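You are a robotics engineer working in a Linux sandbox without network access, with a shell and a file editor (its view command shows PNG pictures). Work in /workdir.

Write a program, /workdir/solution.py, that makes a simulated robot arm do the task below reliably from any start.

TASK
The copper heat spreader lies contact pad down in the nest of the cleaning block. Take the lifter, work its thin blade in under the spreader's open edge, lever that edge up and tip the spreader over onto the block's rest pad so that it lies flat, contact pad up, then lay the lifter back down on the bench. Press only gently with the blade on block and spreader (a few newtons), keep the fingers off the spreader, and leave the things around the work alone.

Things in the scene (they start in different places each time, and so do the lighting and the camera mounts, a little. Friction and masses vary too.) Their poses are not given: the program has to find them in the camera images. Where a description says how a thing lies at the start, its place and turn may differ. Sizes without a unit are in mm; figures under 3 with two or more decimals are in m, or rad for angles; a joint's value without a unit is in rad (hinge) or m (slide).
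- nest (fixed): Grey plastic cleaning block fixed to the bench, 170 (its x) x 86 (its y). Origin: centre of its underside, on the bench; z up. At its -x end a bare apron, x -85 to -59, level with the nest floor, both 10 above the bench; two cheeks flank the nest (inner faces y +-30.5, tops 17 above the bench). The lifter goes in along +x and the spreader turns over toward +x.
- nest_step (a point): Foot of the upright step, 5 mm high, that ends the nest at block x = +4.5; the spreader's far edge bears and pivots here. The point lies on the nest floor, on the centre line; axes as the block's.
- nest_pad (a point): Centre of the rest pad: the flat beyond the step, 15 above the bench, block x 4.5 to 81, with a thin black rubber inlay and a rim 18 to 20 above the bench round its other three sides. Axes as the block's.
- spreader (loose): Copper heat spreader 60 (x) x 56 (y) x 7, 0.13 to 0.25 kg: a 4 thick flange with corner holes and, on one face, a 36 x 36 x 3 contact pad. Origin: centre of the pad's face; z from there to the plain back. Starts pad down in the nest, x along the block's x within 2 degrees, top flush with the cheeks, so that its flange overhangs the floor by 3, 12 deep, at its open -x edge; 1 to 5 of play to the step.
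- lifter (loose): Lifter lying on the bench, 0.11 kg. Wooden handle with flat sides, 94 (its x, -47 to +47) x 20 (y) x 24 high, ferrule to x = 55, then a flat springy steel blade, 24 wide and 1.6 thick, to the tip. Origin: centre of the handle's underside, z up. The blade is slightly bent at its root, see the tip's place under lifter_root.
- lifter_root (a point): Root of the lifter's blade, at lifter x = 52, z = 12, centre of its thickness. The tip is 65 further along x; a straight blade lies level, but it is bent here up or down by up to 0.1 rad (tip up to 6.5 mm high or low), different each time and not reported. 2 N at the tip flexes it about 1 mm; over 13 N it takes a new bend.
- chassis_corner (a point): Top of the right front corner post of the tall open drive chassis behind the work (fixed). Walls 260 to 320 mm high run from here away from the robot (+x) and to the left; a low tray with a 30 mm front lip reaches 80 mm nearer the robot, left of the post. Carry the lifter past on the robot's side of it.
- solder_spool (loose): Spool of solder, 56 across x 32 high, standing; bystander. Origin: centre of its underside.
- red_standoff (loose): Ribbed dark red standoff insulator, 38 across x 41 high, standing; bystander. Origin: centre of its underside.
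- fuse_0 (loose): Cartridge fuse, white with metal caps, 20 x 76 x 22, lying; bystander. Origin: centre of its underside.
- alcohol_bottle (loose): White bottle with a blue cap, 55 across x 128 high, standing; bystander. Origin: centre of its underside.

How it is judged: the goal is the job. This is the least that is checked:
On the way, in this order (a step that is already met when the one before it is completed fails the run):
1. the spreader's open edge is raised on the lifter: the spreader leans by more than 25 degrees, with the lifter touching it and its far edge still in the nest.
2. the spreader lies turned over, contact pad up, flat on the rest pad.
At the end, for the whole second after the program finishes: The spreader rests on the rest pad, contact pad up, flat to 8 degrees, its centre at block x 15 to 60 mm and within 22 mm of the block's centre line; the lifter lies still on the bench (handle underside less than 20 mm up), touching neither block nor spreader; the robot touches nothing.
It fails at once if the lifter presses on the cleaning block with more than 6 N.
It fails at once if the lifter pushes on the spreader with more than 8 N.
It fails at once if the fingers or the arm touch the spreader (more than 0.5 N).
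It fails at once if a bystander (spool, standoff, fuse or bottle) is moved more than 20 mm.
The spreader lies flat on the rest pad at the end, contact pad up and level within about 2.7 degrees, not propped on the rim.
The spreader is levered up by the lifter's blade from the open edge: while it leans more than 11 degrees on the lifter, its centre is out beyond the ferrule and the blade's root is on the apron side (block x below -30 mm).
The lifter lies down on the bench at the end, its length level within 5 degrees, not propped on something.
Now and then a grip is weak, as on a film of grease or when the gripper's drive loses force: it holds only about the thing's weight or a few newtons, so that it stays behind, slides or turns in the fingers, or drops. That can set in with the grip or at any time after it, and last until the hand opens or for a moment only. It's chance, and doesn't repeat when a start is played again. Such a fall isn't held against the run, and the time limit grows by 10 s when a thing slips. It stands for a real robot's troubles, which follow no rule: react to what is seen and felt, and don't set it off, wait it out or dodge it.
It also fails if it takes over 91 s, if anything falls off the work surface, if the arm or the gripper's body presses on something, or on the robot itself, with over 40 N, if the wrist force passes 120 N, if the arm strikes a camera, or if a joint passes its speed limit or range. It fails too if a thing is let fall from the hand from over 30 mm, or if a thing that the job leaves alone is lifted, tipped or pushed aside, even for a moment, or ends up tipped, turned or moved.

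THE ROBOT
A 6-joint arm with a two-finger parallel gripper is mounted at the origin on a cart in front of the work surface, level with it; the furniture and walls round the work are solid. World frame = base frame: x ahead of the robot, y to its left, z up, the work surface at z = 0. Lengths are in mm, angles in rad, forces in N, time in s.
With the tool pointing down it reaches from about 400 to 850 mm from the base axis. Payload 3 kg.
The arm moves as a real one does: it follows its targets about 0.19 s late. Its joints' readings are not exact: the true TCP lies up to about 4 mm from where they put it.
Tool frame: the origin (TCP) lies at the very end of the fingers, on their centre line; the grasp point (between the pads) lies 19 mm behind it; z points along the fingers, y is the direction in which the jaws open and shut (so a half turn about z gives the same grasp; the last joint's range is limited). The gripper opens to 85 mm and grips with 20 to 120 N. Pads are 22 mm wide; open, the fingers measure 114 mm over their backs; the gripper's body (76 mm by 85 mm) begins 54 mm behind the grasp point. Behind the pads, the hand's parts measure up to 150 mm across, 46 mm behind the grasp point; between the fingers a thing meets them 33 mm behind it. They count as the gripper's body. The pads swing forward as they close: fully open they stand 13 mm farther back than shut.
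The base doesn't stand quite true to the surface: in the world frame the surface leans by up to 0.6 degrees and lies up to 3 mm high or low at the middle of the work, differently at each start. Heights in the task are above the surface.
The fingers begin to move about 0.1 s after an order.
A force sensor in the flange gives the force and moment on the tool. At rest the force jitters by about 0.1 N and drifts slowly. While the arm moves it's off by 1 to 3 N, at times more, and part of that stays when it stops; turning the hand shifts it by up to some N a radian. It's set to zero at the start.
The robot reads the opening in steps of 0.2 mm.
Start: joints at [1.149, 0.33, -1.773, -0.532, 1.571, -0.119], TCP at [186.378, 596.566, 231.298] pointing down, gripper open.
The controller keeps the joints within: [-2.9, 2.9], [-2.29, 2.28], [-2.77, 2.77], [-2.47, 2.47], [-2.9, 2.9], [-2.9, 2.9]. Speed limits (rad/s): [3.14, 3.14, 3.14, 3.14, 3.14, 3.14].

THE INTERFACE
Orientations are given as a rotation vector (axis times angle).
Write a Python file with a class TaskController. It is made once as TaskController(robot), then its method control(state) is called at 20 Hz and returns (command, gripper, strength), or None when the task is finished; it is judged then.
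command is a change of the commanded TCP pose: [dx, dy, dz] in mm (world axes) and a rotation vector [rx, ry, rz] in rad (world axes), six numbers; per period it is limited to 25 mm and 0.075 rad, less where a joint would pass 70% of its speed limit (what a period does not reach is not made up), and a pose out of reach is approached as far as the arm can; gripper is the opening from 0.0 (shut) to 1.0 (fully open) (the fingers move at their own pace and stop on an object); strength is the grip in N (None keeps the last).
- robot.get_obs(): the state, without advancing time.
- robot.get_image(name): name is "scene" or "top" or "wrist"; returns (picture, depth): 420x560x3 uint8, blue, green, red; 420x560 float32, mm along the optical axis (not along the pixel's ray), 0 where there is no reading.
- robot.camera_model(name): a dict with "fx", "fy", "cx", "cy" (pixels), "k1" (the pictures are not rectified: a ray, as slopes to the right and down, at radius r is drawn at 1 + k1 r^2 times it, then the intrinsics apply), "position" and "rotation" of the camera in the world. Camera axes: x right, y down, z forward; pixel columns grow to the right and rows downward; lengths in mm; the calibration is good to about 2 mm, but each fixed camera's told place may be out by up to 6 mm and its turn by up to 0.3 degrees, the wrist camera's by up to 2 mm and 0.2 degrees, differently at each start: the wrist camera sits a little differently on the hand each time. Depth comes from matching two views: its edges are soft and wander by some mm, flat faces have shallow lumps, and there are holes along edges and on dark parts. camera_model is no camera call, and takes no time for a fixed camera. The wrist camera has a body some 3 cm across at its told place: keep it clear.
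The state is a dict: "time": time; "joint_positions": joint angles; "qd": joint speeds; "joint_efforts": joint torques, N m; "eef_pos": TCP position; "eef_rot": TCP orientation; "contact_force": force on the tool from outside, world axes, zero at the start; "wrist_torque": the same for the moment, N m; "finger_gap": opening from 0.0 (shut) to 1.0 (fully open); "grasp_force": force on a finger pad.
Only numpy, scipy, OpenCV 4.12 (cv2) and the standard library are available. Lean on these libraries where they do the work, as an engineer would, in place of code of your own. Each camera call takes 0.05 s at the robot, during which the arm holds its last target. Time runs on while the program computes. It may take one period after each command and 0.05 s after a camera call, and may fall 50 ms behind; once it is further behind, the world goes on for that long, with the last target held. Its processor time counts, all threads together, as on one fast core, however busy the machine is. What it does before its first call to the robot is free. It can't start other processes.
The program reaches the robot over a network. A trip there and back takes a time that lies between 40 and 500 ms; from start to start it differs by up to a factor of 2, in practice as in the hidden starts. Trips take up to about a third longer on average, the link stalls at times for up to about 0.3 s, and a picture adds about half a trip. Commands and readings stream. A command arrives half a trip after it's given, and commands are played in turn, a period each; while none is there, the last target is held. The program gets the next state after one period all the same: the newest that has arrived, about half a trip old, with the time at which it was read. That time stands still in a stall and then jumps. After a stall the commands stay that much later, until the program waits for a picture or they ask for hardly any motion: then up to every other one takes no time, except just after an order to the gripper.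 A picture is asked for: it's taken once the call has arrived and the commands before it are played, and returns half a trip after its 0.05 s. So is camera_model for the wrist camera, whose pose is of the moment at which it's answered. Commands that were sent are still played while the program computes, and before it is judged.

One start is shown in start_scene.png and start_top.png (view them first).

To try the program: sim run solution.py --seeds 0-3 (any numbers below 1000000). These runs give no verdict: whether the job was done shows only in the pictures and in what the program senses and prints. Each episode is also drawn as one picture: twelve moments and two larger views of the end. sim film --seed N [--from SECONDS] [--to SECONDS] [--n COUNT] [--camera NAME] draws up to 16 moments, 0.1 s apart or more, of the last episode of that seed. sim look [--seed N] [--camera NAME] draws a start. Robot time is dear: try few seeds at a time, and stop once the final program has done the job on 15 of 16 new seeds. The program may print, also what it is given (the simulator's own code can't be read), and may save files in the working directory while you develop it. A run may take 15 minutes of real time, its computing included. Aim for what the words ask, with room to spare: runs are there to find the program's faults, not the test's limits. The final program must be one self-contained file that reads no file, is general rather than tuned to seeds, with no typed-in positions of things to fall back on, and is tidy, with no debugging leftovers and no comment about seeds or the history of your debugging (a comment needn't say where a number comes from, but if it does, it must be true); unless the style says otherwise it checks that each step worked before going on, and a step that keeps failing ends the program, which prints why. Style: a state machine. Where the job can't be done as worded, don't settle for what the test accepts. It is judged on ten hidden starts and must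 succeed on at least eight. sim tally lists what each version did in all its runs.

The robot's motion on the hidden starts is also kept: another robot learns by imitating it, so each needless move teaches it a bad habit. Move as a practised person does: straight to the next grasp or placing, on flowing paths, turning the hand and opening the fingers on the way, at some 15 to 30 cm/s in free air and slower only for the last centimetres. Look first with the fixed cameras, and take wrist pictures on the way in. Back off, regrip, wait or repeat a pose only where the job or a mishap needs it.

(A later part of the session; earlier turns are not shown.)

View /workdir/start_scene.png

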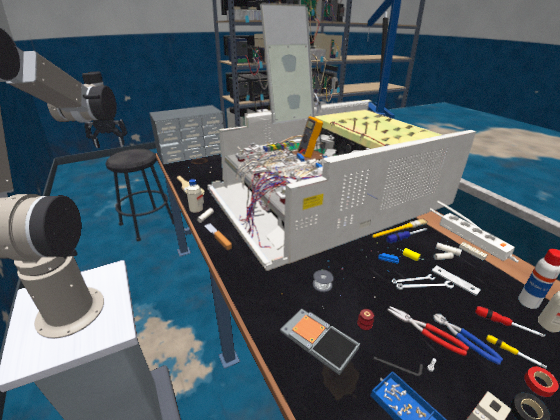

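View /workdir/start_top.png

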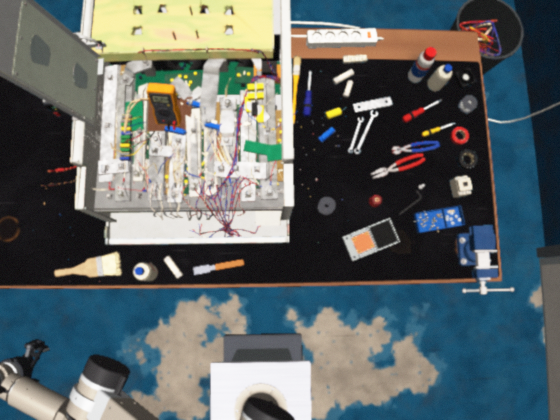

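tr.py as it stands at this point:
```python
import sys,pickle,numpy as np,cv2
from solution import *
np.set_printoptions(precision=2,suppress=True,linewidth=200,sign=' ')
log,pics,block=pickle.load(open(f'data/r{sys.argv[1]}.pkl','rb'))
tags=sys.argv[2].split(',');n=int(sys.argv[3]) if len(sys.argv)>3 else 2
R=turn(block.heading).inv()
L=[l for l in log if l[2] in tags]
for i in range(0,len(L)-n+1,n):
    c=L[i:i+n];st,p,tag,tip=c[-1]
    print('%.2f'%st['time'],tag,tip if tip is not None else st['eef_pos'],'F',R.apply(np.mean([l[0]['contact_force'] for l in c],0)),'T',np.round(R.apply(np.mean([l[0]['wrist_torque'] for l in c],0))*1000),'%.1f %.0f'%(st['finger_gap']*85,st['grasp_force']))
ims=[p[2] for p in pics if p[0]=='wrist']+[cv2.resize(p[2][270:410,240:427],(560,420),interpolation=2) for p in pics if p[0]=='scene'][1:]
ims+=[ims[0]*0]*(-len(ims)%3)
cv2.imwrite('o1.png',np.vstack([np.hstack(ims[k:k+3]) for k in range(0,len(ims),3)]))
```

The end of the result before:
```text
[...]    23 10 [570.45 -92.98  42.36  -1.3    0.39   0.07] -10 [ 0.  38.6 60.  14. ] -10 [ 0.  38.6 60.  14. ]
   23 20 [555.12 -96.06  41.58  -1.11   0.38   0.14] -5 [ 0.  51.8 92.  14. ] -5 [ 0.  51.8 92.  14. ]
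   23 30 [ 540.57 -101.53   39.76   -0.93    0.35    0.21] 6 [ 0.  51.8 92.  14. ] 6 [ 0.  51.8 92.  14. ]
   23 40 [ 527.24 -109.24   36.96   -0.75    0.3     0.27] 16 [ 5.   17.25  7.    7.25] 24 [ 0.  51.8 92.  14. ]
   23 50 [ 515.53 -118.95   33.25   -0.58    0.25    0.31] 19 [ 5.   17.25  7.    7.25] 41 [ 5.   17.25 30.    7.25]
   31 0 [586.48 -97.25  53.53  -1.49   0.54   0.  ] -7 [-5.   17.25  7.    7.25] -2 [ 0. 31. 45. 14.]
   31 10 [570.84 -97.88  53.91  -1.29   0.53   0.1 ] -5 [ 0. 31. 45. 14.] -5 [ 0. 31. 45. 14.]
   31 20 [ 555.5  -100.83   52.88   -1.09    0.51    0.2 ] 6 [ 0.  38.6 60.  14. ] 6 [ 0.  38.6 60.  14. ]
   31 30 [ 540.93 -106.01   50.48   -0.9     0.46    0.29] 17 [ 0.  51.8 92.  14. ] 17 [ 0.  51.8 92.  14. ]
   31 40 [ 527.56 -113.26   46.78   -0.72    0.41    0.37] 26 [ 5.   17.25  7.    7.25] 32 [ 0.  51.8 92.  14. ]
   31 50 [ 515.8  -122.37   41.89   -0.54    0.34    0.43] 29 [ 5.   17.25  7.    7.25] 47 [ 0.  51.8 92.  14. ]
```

```bash
cd /workdir; sim run dev.py --seeds 1,5,16
```

```text
seed 1: ran (20.52 s, 0.29 s of it while the program computed)
  peaks (forces smoothed over 0.04 s; joint_speed as a share of its limit): {'wrist_N': 15.93, 'joint_speed': 0.52}
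  printed:
    0.0 survey [186.38 596.57 231.3    1.27] 
    1.1 approach [186.38 596.57 231.3    1.27] 
    4.2 look_at_lifter [483.35  72.63  83.73  -0.51] 
    4.8 grasp [483.35  72.63  83.73  -0.51] hold [-28.  -0.  -5.] slide [-51.   0.] shift [ 7.91 -7.91] lifter [477.29  72.53   4.48] -0.52
    6.6 carry [501.58  58.61   9.53  -0.52] 
    8.5 aim [480.3  -74.4   68.74  -1.18] 
    9.2 insert [480.3  -74.4   68.74  -1.18] stance [ 0. 23.] hold [-29.62   1.44  -5.95] 0.001 bend -0.070 block [ 535.73 -206.59    4.36] moved [ 1.19 -1.67 -1.32] 0.0 [-29.34   0.25  17.  ]
    11.9 lever [484.36 -86.73  44.69  -1.18] 
    15.1 lay_down [ 509.02 -146.07   93.34   -1.18] [23.96 -0.09 19.51]
    18.6 confirm [463.89   9.87  89.23  -1.48] 
    Done: the spreader lies turned over on the rest pad and the lifter on the bench.
    log 4367_375
seed 5: ran (23.27 s, 0.34 s of it while the program computed)
  peaks (forces smoothed over 0.04 s; joint_speed as a share of its limit): {'wrist_N': 22.53, 'joint_speed': 0.46}
  printed:
    0.0 survey [186.38 596.57 231.3    1.27] 
    1.2 approach [186.38 596.57 231.3    1.27] 
    3.8 look_at_lifter [454.44 192.41  84.49   3.11] 
    4.5 grasp [454.44 192.41  84.49   3.11] hold [-28.  -0.  -5.] slide [-0.  0.] shift [ 0.09 -1.17] lifter [470.33 193.27   2.75] -2.99
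    6.4 carry [442.6  189.14   7.55   3.11] 
    10.9 aim [ 471.   -260.17   60.79   -1.53] 
    11.7 insert [ 471.   -260.17   60.79   -1.53] stance [ 0. 23.] hold [-27.18  -0.63  -4.38] 0.007 bend 0.066 block [ 480.67 -407.05   -1.83] moved [ 3.68 -5.66  0.44] 0.0 [-29.25  -0.03  17.  ]
    14.5 lever [ 475.57 -273.52   34.87   -1.53] 
    17.7 lay_down [ 478.33 -337.72   83.53   -1.53] [27.21 -0.18 20.37]
    21.3 confirm [ 469.81 -169.73   83.78   -1.53] 
    Done: the spreader lies turned over on the rest pad and the lifter on the bench.
    log 4002_523
seed 16: ran (22.27 s, 0.28 s of it while the program computed)
  peaks (forces smoothed over 0.04 s; joint_speed as a share of its limit): {'wrist_N': 7.87, 'joint_speed': 0.39}
  printed:
    0.0 survey [186.38 596.57 231.3    1.27] 
    1.3 approach [186.38 596.57 231.3    1.27] 
    4.6 look_at_lifter [496.56  -4.29  86.4    1.77] 
    5.3 grasp [496.56  -4.29  86.4    1.77] hold [-28.  -0.  -5.] slide [-0.  0.] shift [8.65 4.02] lifter [508.3  -15.97   6.84] 1.75
    7.1 carry [499.31  10.89  11.55   1.75] 
    10.1 aim [ 543.37 -114.05   69.23   -0.84] 
    10.9 insert [ 543.37 -114.05   69.23   -0.84] stance [35. 23.] hold [-26.87   0.37  -5.58] -0.002 bend 0.039 block [ 607.56 -243.49    7.38] moved [ 0.45 -1.29 -2.38] -0.4 [-27.82  -0.24  17.  ]
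    13.7 lever [ 544.5  -123.13   42.04   -0.86] 
    16.9 lay_down [ 549.24 -187.22   90.69   -0.86] [25.38  0.76 19.93]
    20.2 confirm [ 488.86 -188.05   92.03   -1.2 ] 
    Done: the spreader lies turned over on the rest pad and the lifter on the bench.
    log 3997_397
seed 1 drawn, picture: /workdir/pics/film_13_1.png
seed 5 drawn, picture: /workdir/pics/film_13_5.png
seed 16 drawn, picture: /workdir/pics/film_13_16.png
3 run
```

```bash
cd /workdir; python3 tr.py 4367_375 grasp,carry,insert,lever,lay_down 3; cp o1.png o2.png; echo; python3 tr.py 4002_523 grasp,insert,lever,lay_down 3;echo; python3 tr.py 3997_397 insert,lever 3
```

View /workdir/o1.png

View /workdir/o2.png

View /workdir/pics/film_13_16.png

```text
5.04 grasp [ 483.28   72.67   83.74] F [-4.79 -5.6   0.69] T [-30.   2. -58.] 36.0 0
5.19 grasp [ 483.31   72.64   83.72] F [-4.83 -5.52  0.68] T [-27.   7. -61.] 36.0 0
5.34 grasp [ 483.49   72.53   83.57] F [-5.05 -5.51  0.59] T [-30.  14. -51.] 36.0 0
5.46 grasp [ 484.73   71.66   82.32] F [-4.86 -5.8   0.8 ] T [-32.  20. -57.] 36.0 0
5.64 grasp [ 492.23   66.18   72.56] F [-4.75 -5.01  0.77] T [-33.  21. -62.] 36.0 0
5.78 grasp [ 498.91   61.21   55.39] F [-4.82 -5.29  0.48] T [-14.  -9. -52.] 36.0 0
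5.92 grasp [ 501.2    59.3    37.01] F [-4.89 -5.37  0.18] T [-23.   3. -53.] 36.0 0
6.07 grasp [ 501.65   58.76   22.21] F [-4.39 -5.71  0.2 ] T [-19.   6. -48.] 36.0 0
6.24 grasp [ 501.66   58.71   12.88] F [-5.13 -5.41  0.26] T [-27.   5. -65.] 36.0 0
6.38 grasp [ 501.64   58.71   10.33] F [-5.09 -5.84 -0.01] T [-33.  13. -60.] 36.0 0
6.54 grasp [ 501.65   58.71    9.71] F [-4.85 -5.51  0.22] T [-26.  12. -59.] 22.8 0
6.67 carry [-178.14  115.92   10.83] F [-5.15 -6.13  8.76] T [-260.  150.  -43.] 17.9 88
6.83 carry [-178.14  115.93   10.84] F [-4.32 -4.88  3.15] T [-26.  -0. -64.] 17.9 88
6.99 carry [-178.14  115.92   10.84] F [-4.43 -4.97  3.08] T [-13.   1. -56.] 17.9 88
7.12 carry [-178.3   115.75   10.87] F [-4.37 -4.69  2.6 ] T [ -3. -11. -69.] 17.7 88
7.26 carry [-181.02  109.64   10.89] F [-2.   -2.02 12.25] T [ 431. -362.  -73.] 17.7 90
7.44 carry [-189.     89.93   10.91] F [-2.18 -2.1  13.2 ] T [ 458. -359.  -77.] 17.7 89
7.59 carry [-195.05   75.22   23.52] F [-4.87 -6.3  -2.72] T [-106.   46.  -44.] 17.7 88
7.73 carry [-191.94   69.46   48.77] F [-4.51 -6.   -0.95] T [-19.  72. -48.] 17.7 88
7.88 carry [-171.93   54.84   61.  ] F [-5.94 -6.03  0.14] T [-23.  64. -67.] 17.7 88
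8.03 carry [-144.16   37.06   61.09] F [-6.15 -4.98  0.56] T [ 28. -72. -63.] 17.7 88
8.18 carry [-114.26   15.64   56.59] F [-5.63 -4.37 -0.59] T [  27. -186.  -76.] 17.7 88
8.33 carry [-88.57   0.76  53.32] F [-6.21 -5.04  0.09] T [ -12. -262.  -69.] 17.7 88
8.83 insert [-59.2  -11.07  39.23] F [-5.68 -4.61 -0.06] T [ -54. -320.  -88.] 17.7 88
9.41 insert [-59.2  -11.07  39.21] F [-6.39 -4.66  0.24] T [ -66. -320.  -88.] 17.7 88
9.56 insert [-59.21 -11.08  39.19] F [-6.13 -4.58  0.08] T [ -73. -319.  -89.] 17.7 88
9.71 insert [-59.96 -11.19  38.46] F [-6.1 -4.5  0.5] T [ -62. -322.  -77.] 17.7 88
9.85 insert [-64.23 -11.42  33.77] F [-5.24 -4.61  1.  ] T [ -59. -331.  -76.] 17.7 88
9.98 insert [-69.56 -11.83  25.98] F [-5.4  -4.7  -0.37] T [ -71. -361.  -85.] 17.7 88
10.12 insert [-73.15 -13.01  17.94] F [-5.18 -3.97  0.79] T [ -67. -389.  -70.] 17.7 88
10.31 insert [-72.72 -12.21  13.37] F [-5.2  -4.07  0.04] T [ -74. -378.  -76.] 17.7 88
10.46 insert [-71.8  -11.83  11.34] F [-5.23 -4.32  0.46] T [ -60. -385.  -81.] 17.7 88
10.61 insert [-71.32 -12.46   9.42] F [-5.66 -3.8   0.56] T [ -45. -353.  -63.] 17.7 88
10.76 insert [-69.27 -12.08   9.24] F [-6.27 -4.66  1.51] T [ -89. -266.  -67.] 17.7 88
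10.90 insert [-66.4  -11.02   9.97] F [-6.05 -4.22  0.77] T [ -70. -334.  -64.] 17.7 88
11.05 insert [-64.15 -10.61  10.19] F [-5.97 -4.27 -0.1 ] T [ -64. -367.  -79.] 17.7 88
11.20 insert [-62.34 -11.21   9.81] F [-5.95 -4.28  0.19] T [ -61. -346.  -79.] 17.7 88
11.35 insert [-60.32 -11.56   9.63] F [-5.92 -4.24  0.5 ] T [ -76. -326.  -79.] 17.7 88
11.51 insert [-58.14 -11.76   9.53] F [-5.61 -4.07  0.67] T [ -65. -325.  -74.] 17.7 88
11.64 insert [-56.38 -11.85   9.44] F [-6.55 -4.4   1.07] T [ -67. -180.  -72.] 17.7 88
11.81 insert [-54.01 -11.92   9.43] F [-6.55 -4.54  0.65] T [ -66. -175.  -82.] 17.7 88
11.95 lever [-52.07 -11.95   9.4 ] F [-6.68 -4.63  1.34] T [ -63. -125.  -82.] 17.7 88
12.10 lever [-50.03 -11.98   9.39] F [-6.33 -4.23  0.97] T [ -69. -136.  -81.] 17.7 88
12.23 lever [-48.82 -12.     9.39] F [-6.89 -4.3   1.27] T [ -74. -131.  -85.] 17.7 88
12.38 lever [-48.38 -12.03   9.43] F [-6.87 -4.39  1.41] T [ -66. -145.  -80.] 17.7 88
12.56 lever [-48.93 -12.65   8.92] F [-5.69 -3.94  1.85] T [  41. -385.  -85.] 17.7 88
12.71 lever [-49.33 -13.07  10.45] F [-5.72 -4.21  1.3 ] T [ -32. -411.  -87.] 17.7 88
12.83 lever [-48.91 -12.75  14.09] F [-6.21 -4.96 -1.15] T [ -82. -273.  -74.] 17.7 88
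13.00 lever [-47.58 -12.31  20.45] F [-5.64 -4.32 -1.3 ] T [ -78. -266.  -70.] 17.7 88
13.16 lever [-45.93 -12.1   26.86] F [-6.51 -4.86 -1.38] T [ -92. -269.  -78.] 17.7 88
13.29 lever [-43.96 -12.07  32.04] F [-6.66 -4.01 -1.69] T [ -72. -258.  -62.] 17.7 88
13.46 lever [-40.72 -12.    38.22] F [-6.16 -4.26 -1.3 ] T [ -84. -201.  -73.] 17.7 88
13.58 lever [-37.67 -11.98  42.51] F [-6.76 -4.73 -1.32] T [ -65. -196.  -78.] 17.7 88
13.75 lever [-32.9  -11.97  47.64] F [-6.45 -4.06 -1.66] T [ -63. -230.  -76.] 17.7 88
13.91 lever [-27.74 -11.97  51.79] F [-6.28 -4.23 -1.87] T [ -66. -244.  -79.] 17.7 88
14.05 lever [-22.65 -11.96  54.93] F [-6.1  -4.37 -0.93] T [ -65. -259.  -73.] 17.7 88
14.21 lever [-16.16 -11.64  58.86] F [-6.2  -4.17 -0.17] T [ -63. -292.  -75.] 17.7 88
14.35 lever [ -9.78 -11.08  62.64] F [-5.97 -4.61 -0.1 ] T [ -62. -315.  -85.] 17.7 88
14.49 lever [ -4.37 -11.44  62.36] F [-6.74 -4.75 -0.51] T [ -59. -332.  -80.] 17.7 88
14.66 lever [  2.15 -11.78  61.15] F [-6.54 -4.36 -0.36] T [ -63. -346.  -79.] 17.7 88
14.81 lever [  8.22 -11.9   59.95] F [-5.63 -4.1  -0.39] T [ -70. -371.  -74.] 17.7 88
14.96 lever [ 13.36 -11.99  58.76] F [-6.02 -4.61 -0.05] T [ -69. -377.  -71.] 17.7 90
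15.08 lay_down [ 15.29 -12.02  58.26] F [-5.45 -4.55 -0.09] T [ -63. -386.  -72.] 17.7 90
15.69 lay_down [ 16.07 -11.99  58.07] F [-5.4  -4.69 -0.32] T [ -67. -369.  -86.] 17.7 90
15.82 lay_down [ 16.07 -12.    58.06] F [-5.52 -4.74 -0.29] T [ -69. -367.  -79.] 17.7 90
15.97 lay_down [ 16.06 -11.99  58.06] F [-5.44 -4.76 -0.28] T [ -74. -376.  -93.] 17.7 90
16.12 lay_down [ 13.95 -14.75  56.07] F [-4.28 -5.32 -0.44] T [ -75. -421.  -61.] 17.7 90
16.28 lay_down [  0.1  -16.22  57.15] F [-5.23 -4.43 -0.58] T [ -86. -395.  -80.] 17.7 90
16.44 lay_down [-26.69 -17.33  59.6 ] F [-5.34 -4.58  0.18] T [ -90. -333.  -80.] 17.7 90
16.57 lay_down [-55.   -18.27  63.4 ] F [-6.24 -5.46 -1.8 ] T [ -94. -215.  -82.] 17.7 90
16.73 lay_down [-96.14 -19.31  66.63] F [-8.14 -3.3  -0.04] T [ -30.  -26. -109.] 17.7 90
16.88 lay_down [-121.19  -20.89   57.31] F [-9.1  -3.22 -0.66] T [ -31.   66. -116.] 17.7 90
17.03 lay_down [-128.95  -21.75   41.09] F [-8.43 -3.44  0.17] T [ -30.   36. -117.] 17.7 90
17.18 lay_down [-130.88  -22.43   28.8 ] F [-8.91 -3.57 -1.13] T [ -31.   10. -126.] 17.7 90
17.33 lay_down [466.54  -4.82  15.99] F [-7.74 -3.56 -1.29] T [ -39.    6. -130.] 17.7 90
17.48 lay_down [465.88  -3.32  12.02] F [-7.84 -3.34 -1.07] T [ -33.   28. -118.] 17.7 90
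17.62 lay_down [465.76  -2.6   11.04] F [-8.19 -3.35 -0.69] T [ -41.   12. -127.] 17.7 90
17.77 lay_down [465.08  -2.19  10.58] F [-8.61 -3.24  0.2 ] T [ -22.   27. -122.] 34.5 0
17.94 lay_down [465.03  -2.09  10.51] F [-8.6  -3.18  0.53] T [ -23.   30. -125.] 36.0 0
18.08 lay_down [464.92  -2.05  10.47] F [-8.48 -3.15  0.41] T [ -19.   38. -125.] 36.0 0
18.23 lay_down [464.8   -2.03  13.44] F [-7.97 -3.59 -0.13] T [ -29.   26. -127.] 36.0 0
18.39 lay_down [464.96  -1.5   27.98] F [-7.92 -2.89 -1.07] T [ -18.   39. -126.] 36.0 0
18.53 lay_down [ 465.23    0.91   48.68] F [-8.33 -4.06  0.35] T [ -15.   24. -122.] 36.0 0

4.77 grasp [ 454.31  192.44   84.51] F [ 4.16 -1.01  0.99] T [ -45. -294. -129.] 36.0 0
4.92 grasp [ 454.38  192.41   84.49] F [ 4.07 -0.91  0.86] T [ -51. -293. -108.] 36.0 0
5.07 grasp [ 454.47  192.42   84.45] F [ 3.99 -0.99  0.95] T [ -45. -282. -112.] 40.5 0
5.19 grasp [ 455.74  192.74   84.14] F [ 3.98 -0.91  1.04] T [ -67. -288. -115.] 41.3 0
5.37 grasp [ 452.81  191.99   75.53] F [ 4.18 -0.59  0.97] T [ -25. -282. -117.] 41.3 0
5.51 grasp [ 448.97  191.02   59.8 ] F [ 4.06 -0.92  0.43] T [ -69. -300. -127.] 41.3 0
5.66 grasp [ 446.89  190.48   38.73] F [ 4.51 -0.93 -0.37] T [ -71. -291. -132.] 41.3 0
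5.82 grasp [ 445.1   190.03   21.99] F [ 4.58 -1.01  1.22] T [ -50. -322. -128.] 41.3 0
5.96 grasp [ 443.36  189.59   12.83] F [ 4.15 -1.28  0.94] T [ -49. -270. -112.] 41.3 0
6.10 grasp [ 442.43  189.35    8.74] F [ 4.21 -0.6   0.35] T [ -30. -278. -117.] 41.3 0
6.26 grasp [ 442.27  188.96    7.63] F [ 4.34 -0.93  0.29] T [ -56. -284. -122.] 36.6 0
11.25 insert [-64.01 -16.12  29.16] F [ 4.72  0.47  2.09] T [  45. -365. -182.] 18.1 86
11.93 insert [-63.96 -16.07  29.17] F [ 6.21  2.37 -2.26] T [  71. -726. -320.] 18.1 86
12.08 insert [-63.95 -16.06  29.17] F [ 6.13  2.45 -2.27] T [  55. -717. -305.] 18.1 86
12.22 insert [-63.56 -15.74  29.47] F [ 5.99  2.65 -2.25] T [  76. -714. -316.] 18.1 86
12.38 insert [-60.86 -13.35  31.12] F [ 6.72  2.35 -1.49] T [  36. -747. -331.] 18.1 86
12.53 insert [-64.37 -12.06  27.25] F [ 6.9   2.5  -1.93] T [  68. -702. -338.] 18.1 86
12.68 insert [-67.05 -11.29  21.51] F [ 7.29  2.34 -1.42] T [ 101. -682. -350.] 18.1 86
12.79 insert [-69.18 -11.72  17.13] F [ 6.21  2.61 -1.41] T [ 104. -639. -309.] 18.1 86
12.97 insert [-71.05 -11.76  12.65] F [ 6.6   2.78 -2.02] T [ 106. -662. -343.] 18.1 86
13.12 insert [-71.25 -12.13  10.33] F [ 6.79  2.58 -1.72] T [ 113. -682. -345.] 18.1 86
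13.28 insert [-71.67 -12.81   8.53] F [ 6.76  3.1   0.08] T [ 203. -680. -346.] 18.1 87
13.42 insert [-70.79 -12.03   8.42] F [ 6.12  2.62  1.3 ] T [  88. -644. -353.] 18.1 87
13.57 insert [-67.47 -10.12   9.76] F [ 6.14  2.15 -0.44] T [  64. -652. -312.] 18.1 86
13.73 insert [-64.26 -11.1    9.53] F [ 6.25  2.7  -0.69] T [  97. -645. -329.] 18.1 86
13.87 insert [-61.78 -11.61   9.48] F [ 5.83  3.08 -0.49] T [ 115. -626. -342.] 18.1 86
14.03 insert [-59.37 -11.77   9.44] F [ 5.68  2.87  0.04] T [ 121. -570. -321.] 18.1 86
14.18 insert [-57.06 -12.     9.42] F [ 5.13  2.34 -0.18] T [ 110. -529. -297.] 18.1 86
14.31 insert [-55.25 -11.93   9.41] F [ 5.1   3.03 -0.34] T [  95. -521. -314.] 18.1 86
14.47 insert [-52.82 -12.05   9.4 ] F [ 5.26  2.67 -0.64] T [  83. -515. -313.] 18.1 86
14.63 lever [-50.73 -11.95   9.39] F [ 5.    2.44 -0.25] T [  76. -504. -297.] 18.1 86
14.78 lever [-49.01 -12.08   9.41] F [ 5.28  2.54 -0.23] T [  79. -514. -298.] 18.1 87
14.93 lever [-48.35 -12.07   9.41] F [ 5.35  2.26  0.39] T [  99. -495. -303.] 18.1 86
15.07 lever [-48.4  -12.25   9.23] F [ 5.42  2.44  0.53] T [ 166. -546. -287.] 18.1 87
15.22 lever [-49.17 -13.11   8.36] F [ 6.64  2.51  0.48] T [ 215. -772. -286.] 18.1 87
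15.37 lever [-49.35 -13.38  10.99] F [ 6.42  2.27 -1.  ] T [ 144. -765. -299.] 18.1 86
15.53 lever [-48.37 -12.43  16.7 ] F [ 6.05  2.42 -3.46] T [  70. -617. -329.] 18.1 86
15.67 lever [-47.46 -12.07  21.56] F [ 6.47  2.46 -3.5 ] T [  73. -641. -341.] 18.1 86
15.82 lever [-45.69 -12.04  27.5 ] F [ 6.05  2.73 -3.34] T [  79. -591. -313.] 18.1 86
15.97 lever [-43.31 -12.07  33.33] F [ 6.23  2.1  -3.04] T [  66. -592. -301.] 18.1 86
16.12 lever [-40.27 -12.02  38.84] F [ 6.02  2.79 -2.83] T [  77. -609. -322.] 18.1 86
16.27 lever [-36.55 -12.    43.86] F [ 6.32  2.85 -3.44] T [  86. -628. -335.] 18.1 86
16.43 lever [-31.89 -11.98  48.57] F [ 6.11  3.05 -3.12] T [  88. -618. -350.] 18.1 86
16.57 lever [-27.48 -11.97  51.98] F [ 5.88  3.23 -2.63] T [ 104. -590. -351.] 18.1 86
16.73 lever [-21.45 -11.97  55.46] F [ 5.6   2.38 -2.35] T [  90. -579. -297.] 18.1 86
16.86 lever [-16.44 -11.82  58.13] F [ 6.32  1.64 -1.77] T [  72. -610. -301.] 18.1 86
17.03 lever [ -8.7  -11.21  62.62] F [ 5.92  2.59 -1.9 ] T [  72. -653. -301.] 18.1 86
17.17 lever [ -3.14 -11.19  63.41] F [ 6.3   2.99 -1.65] T [  79. -626. -309.] 18.1 86
17.32 lever [  2.95 -11.66  61.66] F [ 5.87  2.76 -1.59] T [  97. -639. -316.] 18.1 86
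17.48 lever [  8.93 -11.86  60.07] F [ 5.95  2.6  -1.82] T [  82. -657. -314.] 18.1 86
17.63 lever [ 13.95 -12.    58.71] F [ 6.53  2.41 -1.95] T [ 101. -681. -331.] 17.9 90
18.24 lay_down [ 16.06 -11.98  58.07] F [ 6.16  2.42 -2.41] T [  81. -683. -313.] 17.9 90
18.41 lay_down [ 16.06 -11.99  58.06] F [ 6.23  2.55 -2.42] T [  84. -687. -315.] 17.9 90
18.52 lay_down [ 16.07 -11.99  58.06] F [ 6.13  2.67 -2.51] T [  82. -677. -313.] 17.9 90
18.71 lay_down [ 16.19 -12.66  57.72] F [ 6.23  2.95 -2.3 ] T [ 100. -672. -325.] 17.9 90
18.87 lay_down [  7.04 -15.21  55.47] F [ 7.47  2.92 -1.86] T [ 120. -738. -347.] 17.9 90
19.01 lay_down [-11.89 -14.96  56.68] F [ 6.88  2.42 -1.91] T [ 123. -701. -334.] 17.9 90
19.15 lay_down [-40.35 -14.38  58.02] F [ 6.53  2.53 -2.12] T [ 121. -626. -310.] 17.9 90
19.29 lay_down [-73.78 -13.76  59.42] F [ 6.75  3.21 -2.06] T [ 146. -534. -304.] 17.9 90
19.47 lay_down [-111.73  -12.02   57.88] F [ 4.38  2.55  0.17] T [ 167. -393. -270.] 17.9 90
19.60 lay_down [-125.94  -12.43   44.43] F [ 4.05  2.86 -1.32] T [ 182. -280. -265.] 17.9 90
19.76 lay_down [-130.43  -12.87   28.86] F [ 3.9   2.75 -1.02] T [ 204. -298. -240.] 17.9 90
19.88 lay_down [-131.67  -13.25   20.16] F [ 4.82  2.76 -1.03] T [ 147. -342. -235.] 17.9 90
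20.06 lay_down [ 470.28 -183.43    7.48] F [ 5.38  2.51 -1.02] T [ 167. -329. -238.] 17.9 90
20.22 lay_down [ 470.47 -182.54    4.88] F [ 5.18  0.82  5.92] T [-101. -192. -179.] 17.9 92
20.35 lay_down [ 470.81 -182.55    4.84] F [ 4.29 -3.68 21.31] T [-911.  165.  -80.] 17.9 93
20.48 lay_down [ 470.44 -182.18    3.99] F [ 4.98  2.51  0.51] T [ 176. -303. -234.] 32.4 0
20.65 lay_down [ 470.39 -181.93    3.72] F [ 5.25  3.1   0.7 ] T [ 206. -323. -253.] 36.0 0
20.81 lay_down [ 470.42 -181.82    3.71] F [ 5.39  2.76  0.64] T [ 201. -319. -246.] 36.0 0
20.95 lay_down [ 470.36 -181.71    6.34] F [ 5.46  2.83  0.02] T [ 172. -328. -252.] 36.0 0
21.12 lay_down [ 470.48 -181.     21.86] F [ 4.98  2.99  0.14] T [ 167. -349. -242.] 36.0 0

11.02 insert [-58.87 -11.96  33.42] F [-6.17 -3.03  0.16] T [-150. -106. -134.] 17.7 88
11.18 insert [-58.79 -11.9   33.43] F [-6.17 -3.26  0.23] T [-161. -111. -116.] 17.7 88
11.30 insert [-58.79 -11.87  33.44] F [-6.3  -3.14  0.16] T [-159. -114. -119.] 17.7 88
11.48 insert [-56.72  -9.32  35.53] F [-6.33 -2.85 -0.22] T [-139. -117. -121.] 17.7 88
11.63 insert [-59.47 -10.07  32.22] F [-5.12 -2.77 -0.42] T [-136. -141.  -91.] 17.7 88
11.78 insert [-64.85  -9.84  26.77] F [-4.95 -2.68 -0.57] T [-154. -122.  -80.] 17.7 88
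11.93 insert [-68.4  -10.57  20.21] F [-5.77 -2.27  0.17] T [-152. -108.  -92.] 17.7 88
12.08 insert [-70.82 -11.35  14.79] F [-5.92 -3.39  0.33] T [-195. -100.  -85.] 17.7 88
12.23 insert [-71.38 -11.65  11.84] F [-5.76 -3.16  0.28] T [-187.  -92.  -99.] 17.7 88
12.38 insert [-71.44 -12.13   9.9 ] F [-5.77 -3.26  0.69] T [-161.  -87.  -93.] 17.7 88
12.53 insert [-71.62 -12.48   8.75] F [-5.62 -2.95  1.91] T [-84. -70. -82.] 17.7 88
12.59 insert [-71.69 -12.43   8.56] F [-5.9  -3.16  2.13] T [-111.  -52.  -86.] 17.7 88
12.83 insert [-66.78 -11.68   9.41] F [-5.48 -2.41  0.57] T [-92. -89. -91.] 17.7 88
12.98 insert [-63.94 -11.87   9.42] F [-6.58 -2.94  0.79] T [-104.  -49. -109.] 17.7 88
13.13 insert [-61.65 -11.9    9.44] F [-6.04 -2.89  0.43] T [-100.  -70. -103.] 17.7 88
13.28 insert [-59.25 -12.04   9.41] F [-5.95 -2.5   0.94] T [-102.  -72.  -99.] 17.7 88
13.43 insert [-57.21 -11.97   9.43] F [-6.27 -2.51  0.88] T [ -87.  -54. -122.] 17.7 88
13.57 insert [-55.19 -12.     9.41] F [-6.01 -1.97  1.47] T [ -98.  -25. -111.] 17.7 88
13.73 lever [-53.   -12.     9.39] F [-6.33 -2.64  1.23] T [-101.   28.  -66.] 17.7 88
13.88 lever [-50.92 -12.     9.39] F [-6.68 -2.8   0.62] T [-95.  43. -75.] 17.7 88
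14.03 lever [-49.18 -12.01   9.39] F [-6.4  -2.78  0.75] T [-109.   49.  -58.] 17.7 88
14.17 lever [-48.45 -12.02   9.41] F [-6.58 -2.7   0.79] T [-104.   61.  -71.] 17.7 88
14.32 lever [-48.51 -12.42   8.93] F [-6.49 -2.28  1.21] T [-12.   5. -94.] 17.7 88
14.47 lever [-49.01 -13.42   8.42] F [-5.99 -2.53  1.17] T [  49. -134. -102.] 17.7 88
14.63 lever [-48.91 -13.4   12.39] F [-6.03 -3.21 -1.17] T [-161.  -75.  -82.] 17.7 88
14.78 lever [-47.9  -12.43  18.02] F [-5.9  -2.96 -1.94] T [-205.  -45.  -80.] 17.7 88
14.93 lever [-46.44 -12.2   24.54] F [-5.96 -2.63 -1.29] T [-199.  -46.  -86.] 17.7 88
15.07 lever [-44.63 -12.05  30.36] F [-5.89 -2.87 -1.44] T [-178.  -39.  -87.] 17.7 88
15.23 lever [-41.84 -11.97  36.41] F [-6.21 -3.18 -1.36] T [-194.  -22.  -76.] 17.7 88
15.38 lever [-38.53 -11.98  41.42] F [-6.61 -2.94 -1.61] T [-156.   35.  -64.] 17.7 88
15.53 lever [-34.19 -11.96  46.45] F [-5.91 -3.08 -0.82] T [-175.   23.  -63.] 17.7 88
15.68 lever [-29.73 -11.96  50.36] F [-6.65 -2.64 -0.33] T [-167.   23.  -82.] 17.7 88
15.82 lever [-24.81 -11.96  53.67] F [-6.79 -3.03 -0.8 ] T [-168.   21.  -91.] 17.7 88
15.98 lever [-18.55 -11.97  56.72] F [-5.96 -2.88 -0.61] T [-171.  -34.  -76.] 17.7 88
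16.12 lever [-12.92 -11.97  58.62] F [-6.28 -2.58 -0.72] T [-153.  -44.  -87.] 17.7 88
16.28 lever [ -6.24 -11.7   60.91] F [-6.21 -2.9  -0.27] T [-139.  -68. -106.] 17.7 88
16.41 lever [ -0.68 -11.21  63.16] F [-6.13 -2.74 -0.61] T [-131.  -81. -109.] 17.7 88
16.59 lever [  6.97 -11.21  62.8 ] F [-6.04 -2.72  0.04] T [-150.  -83. -111.] 17.7 88
16.73 lever [ 12.15 -11.66  60.32] F [-5.63 -2.81 -0.35] T [-168. -108. -102.] 17.7 89
```

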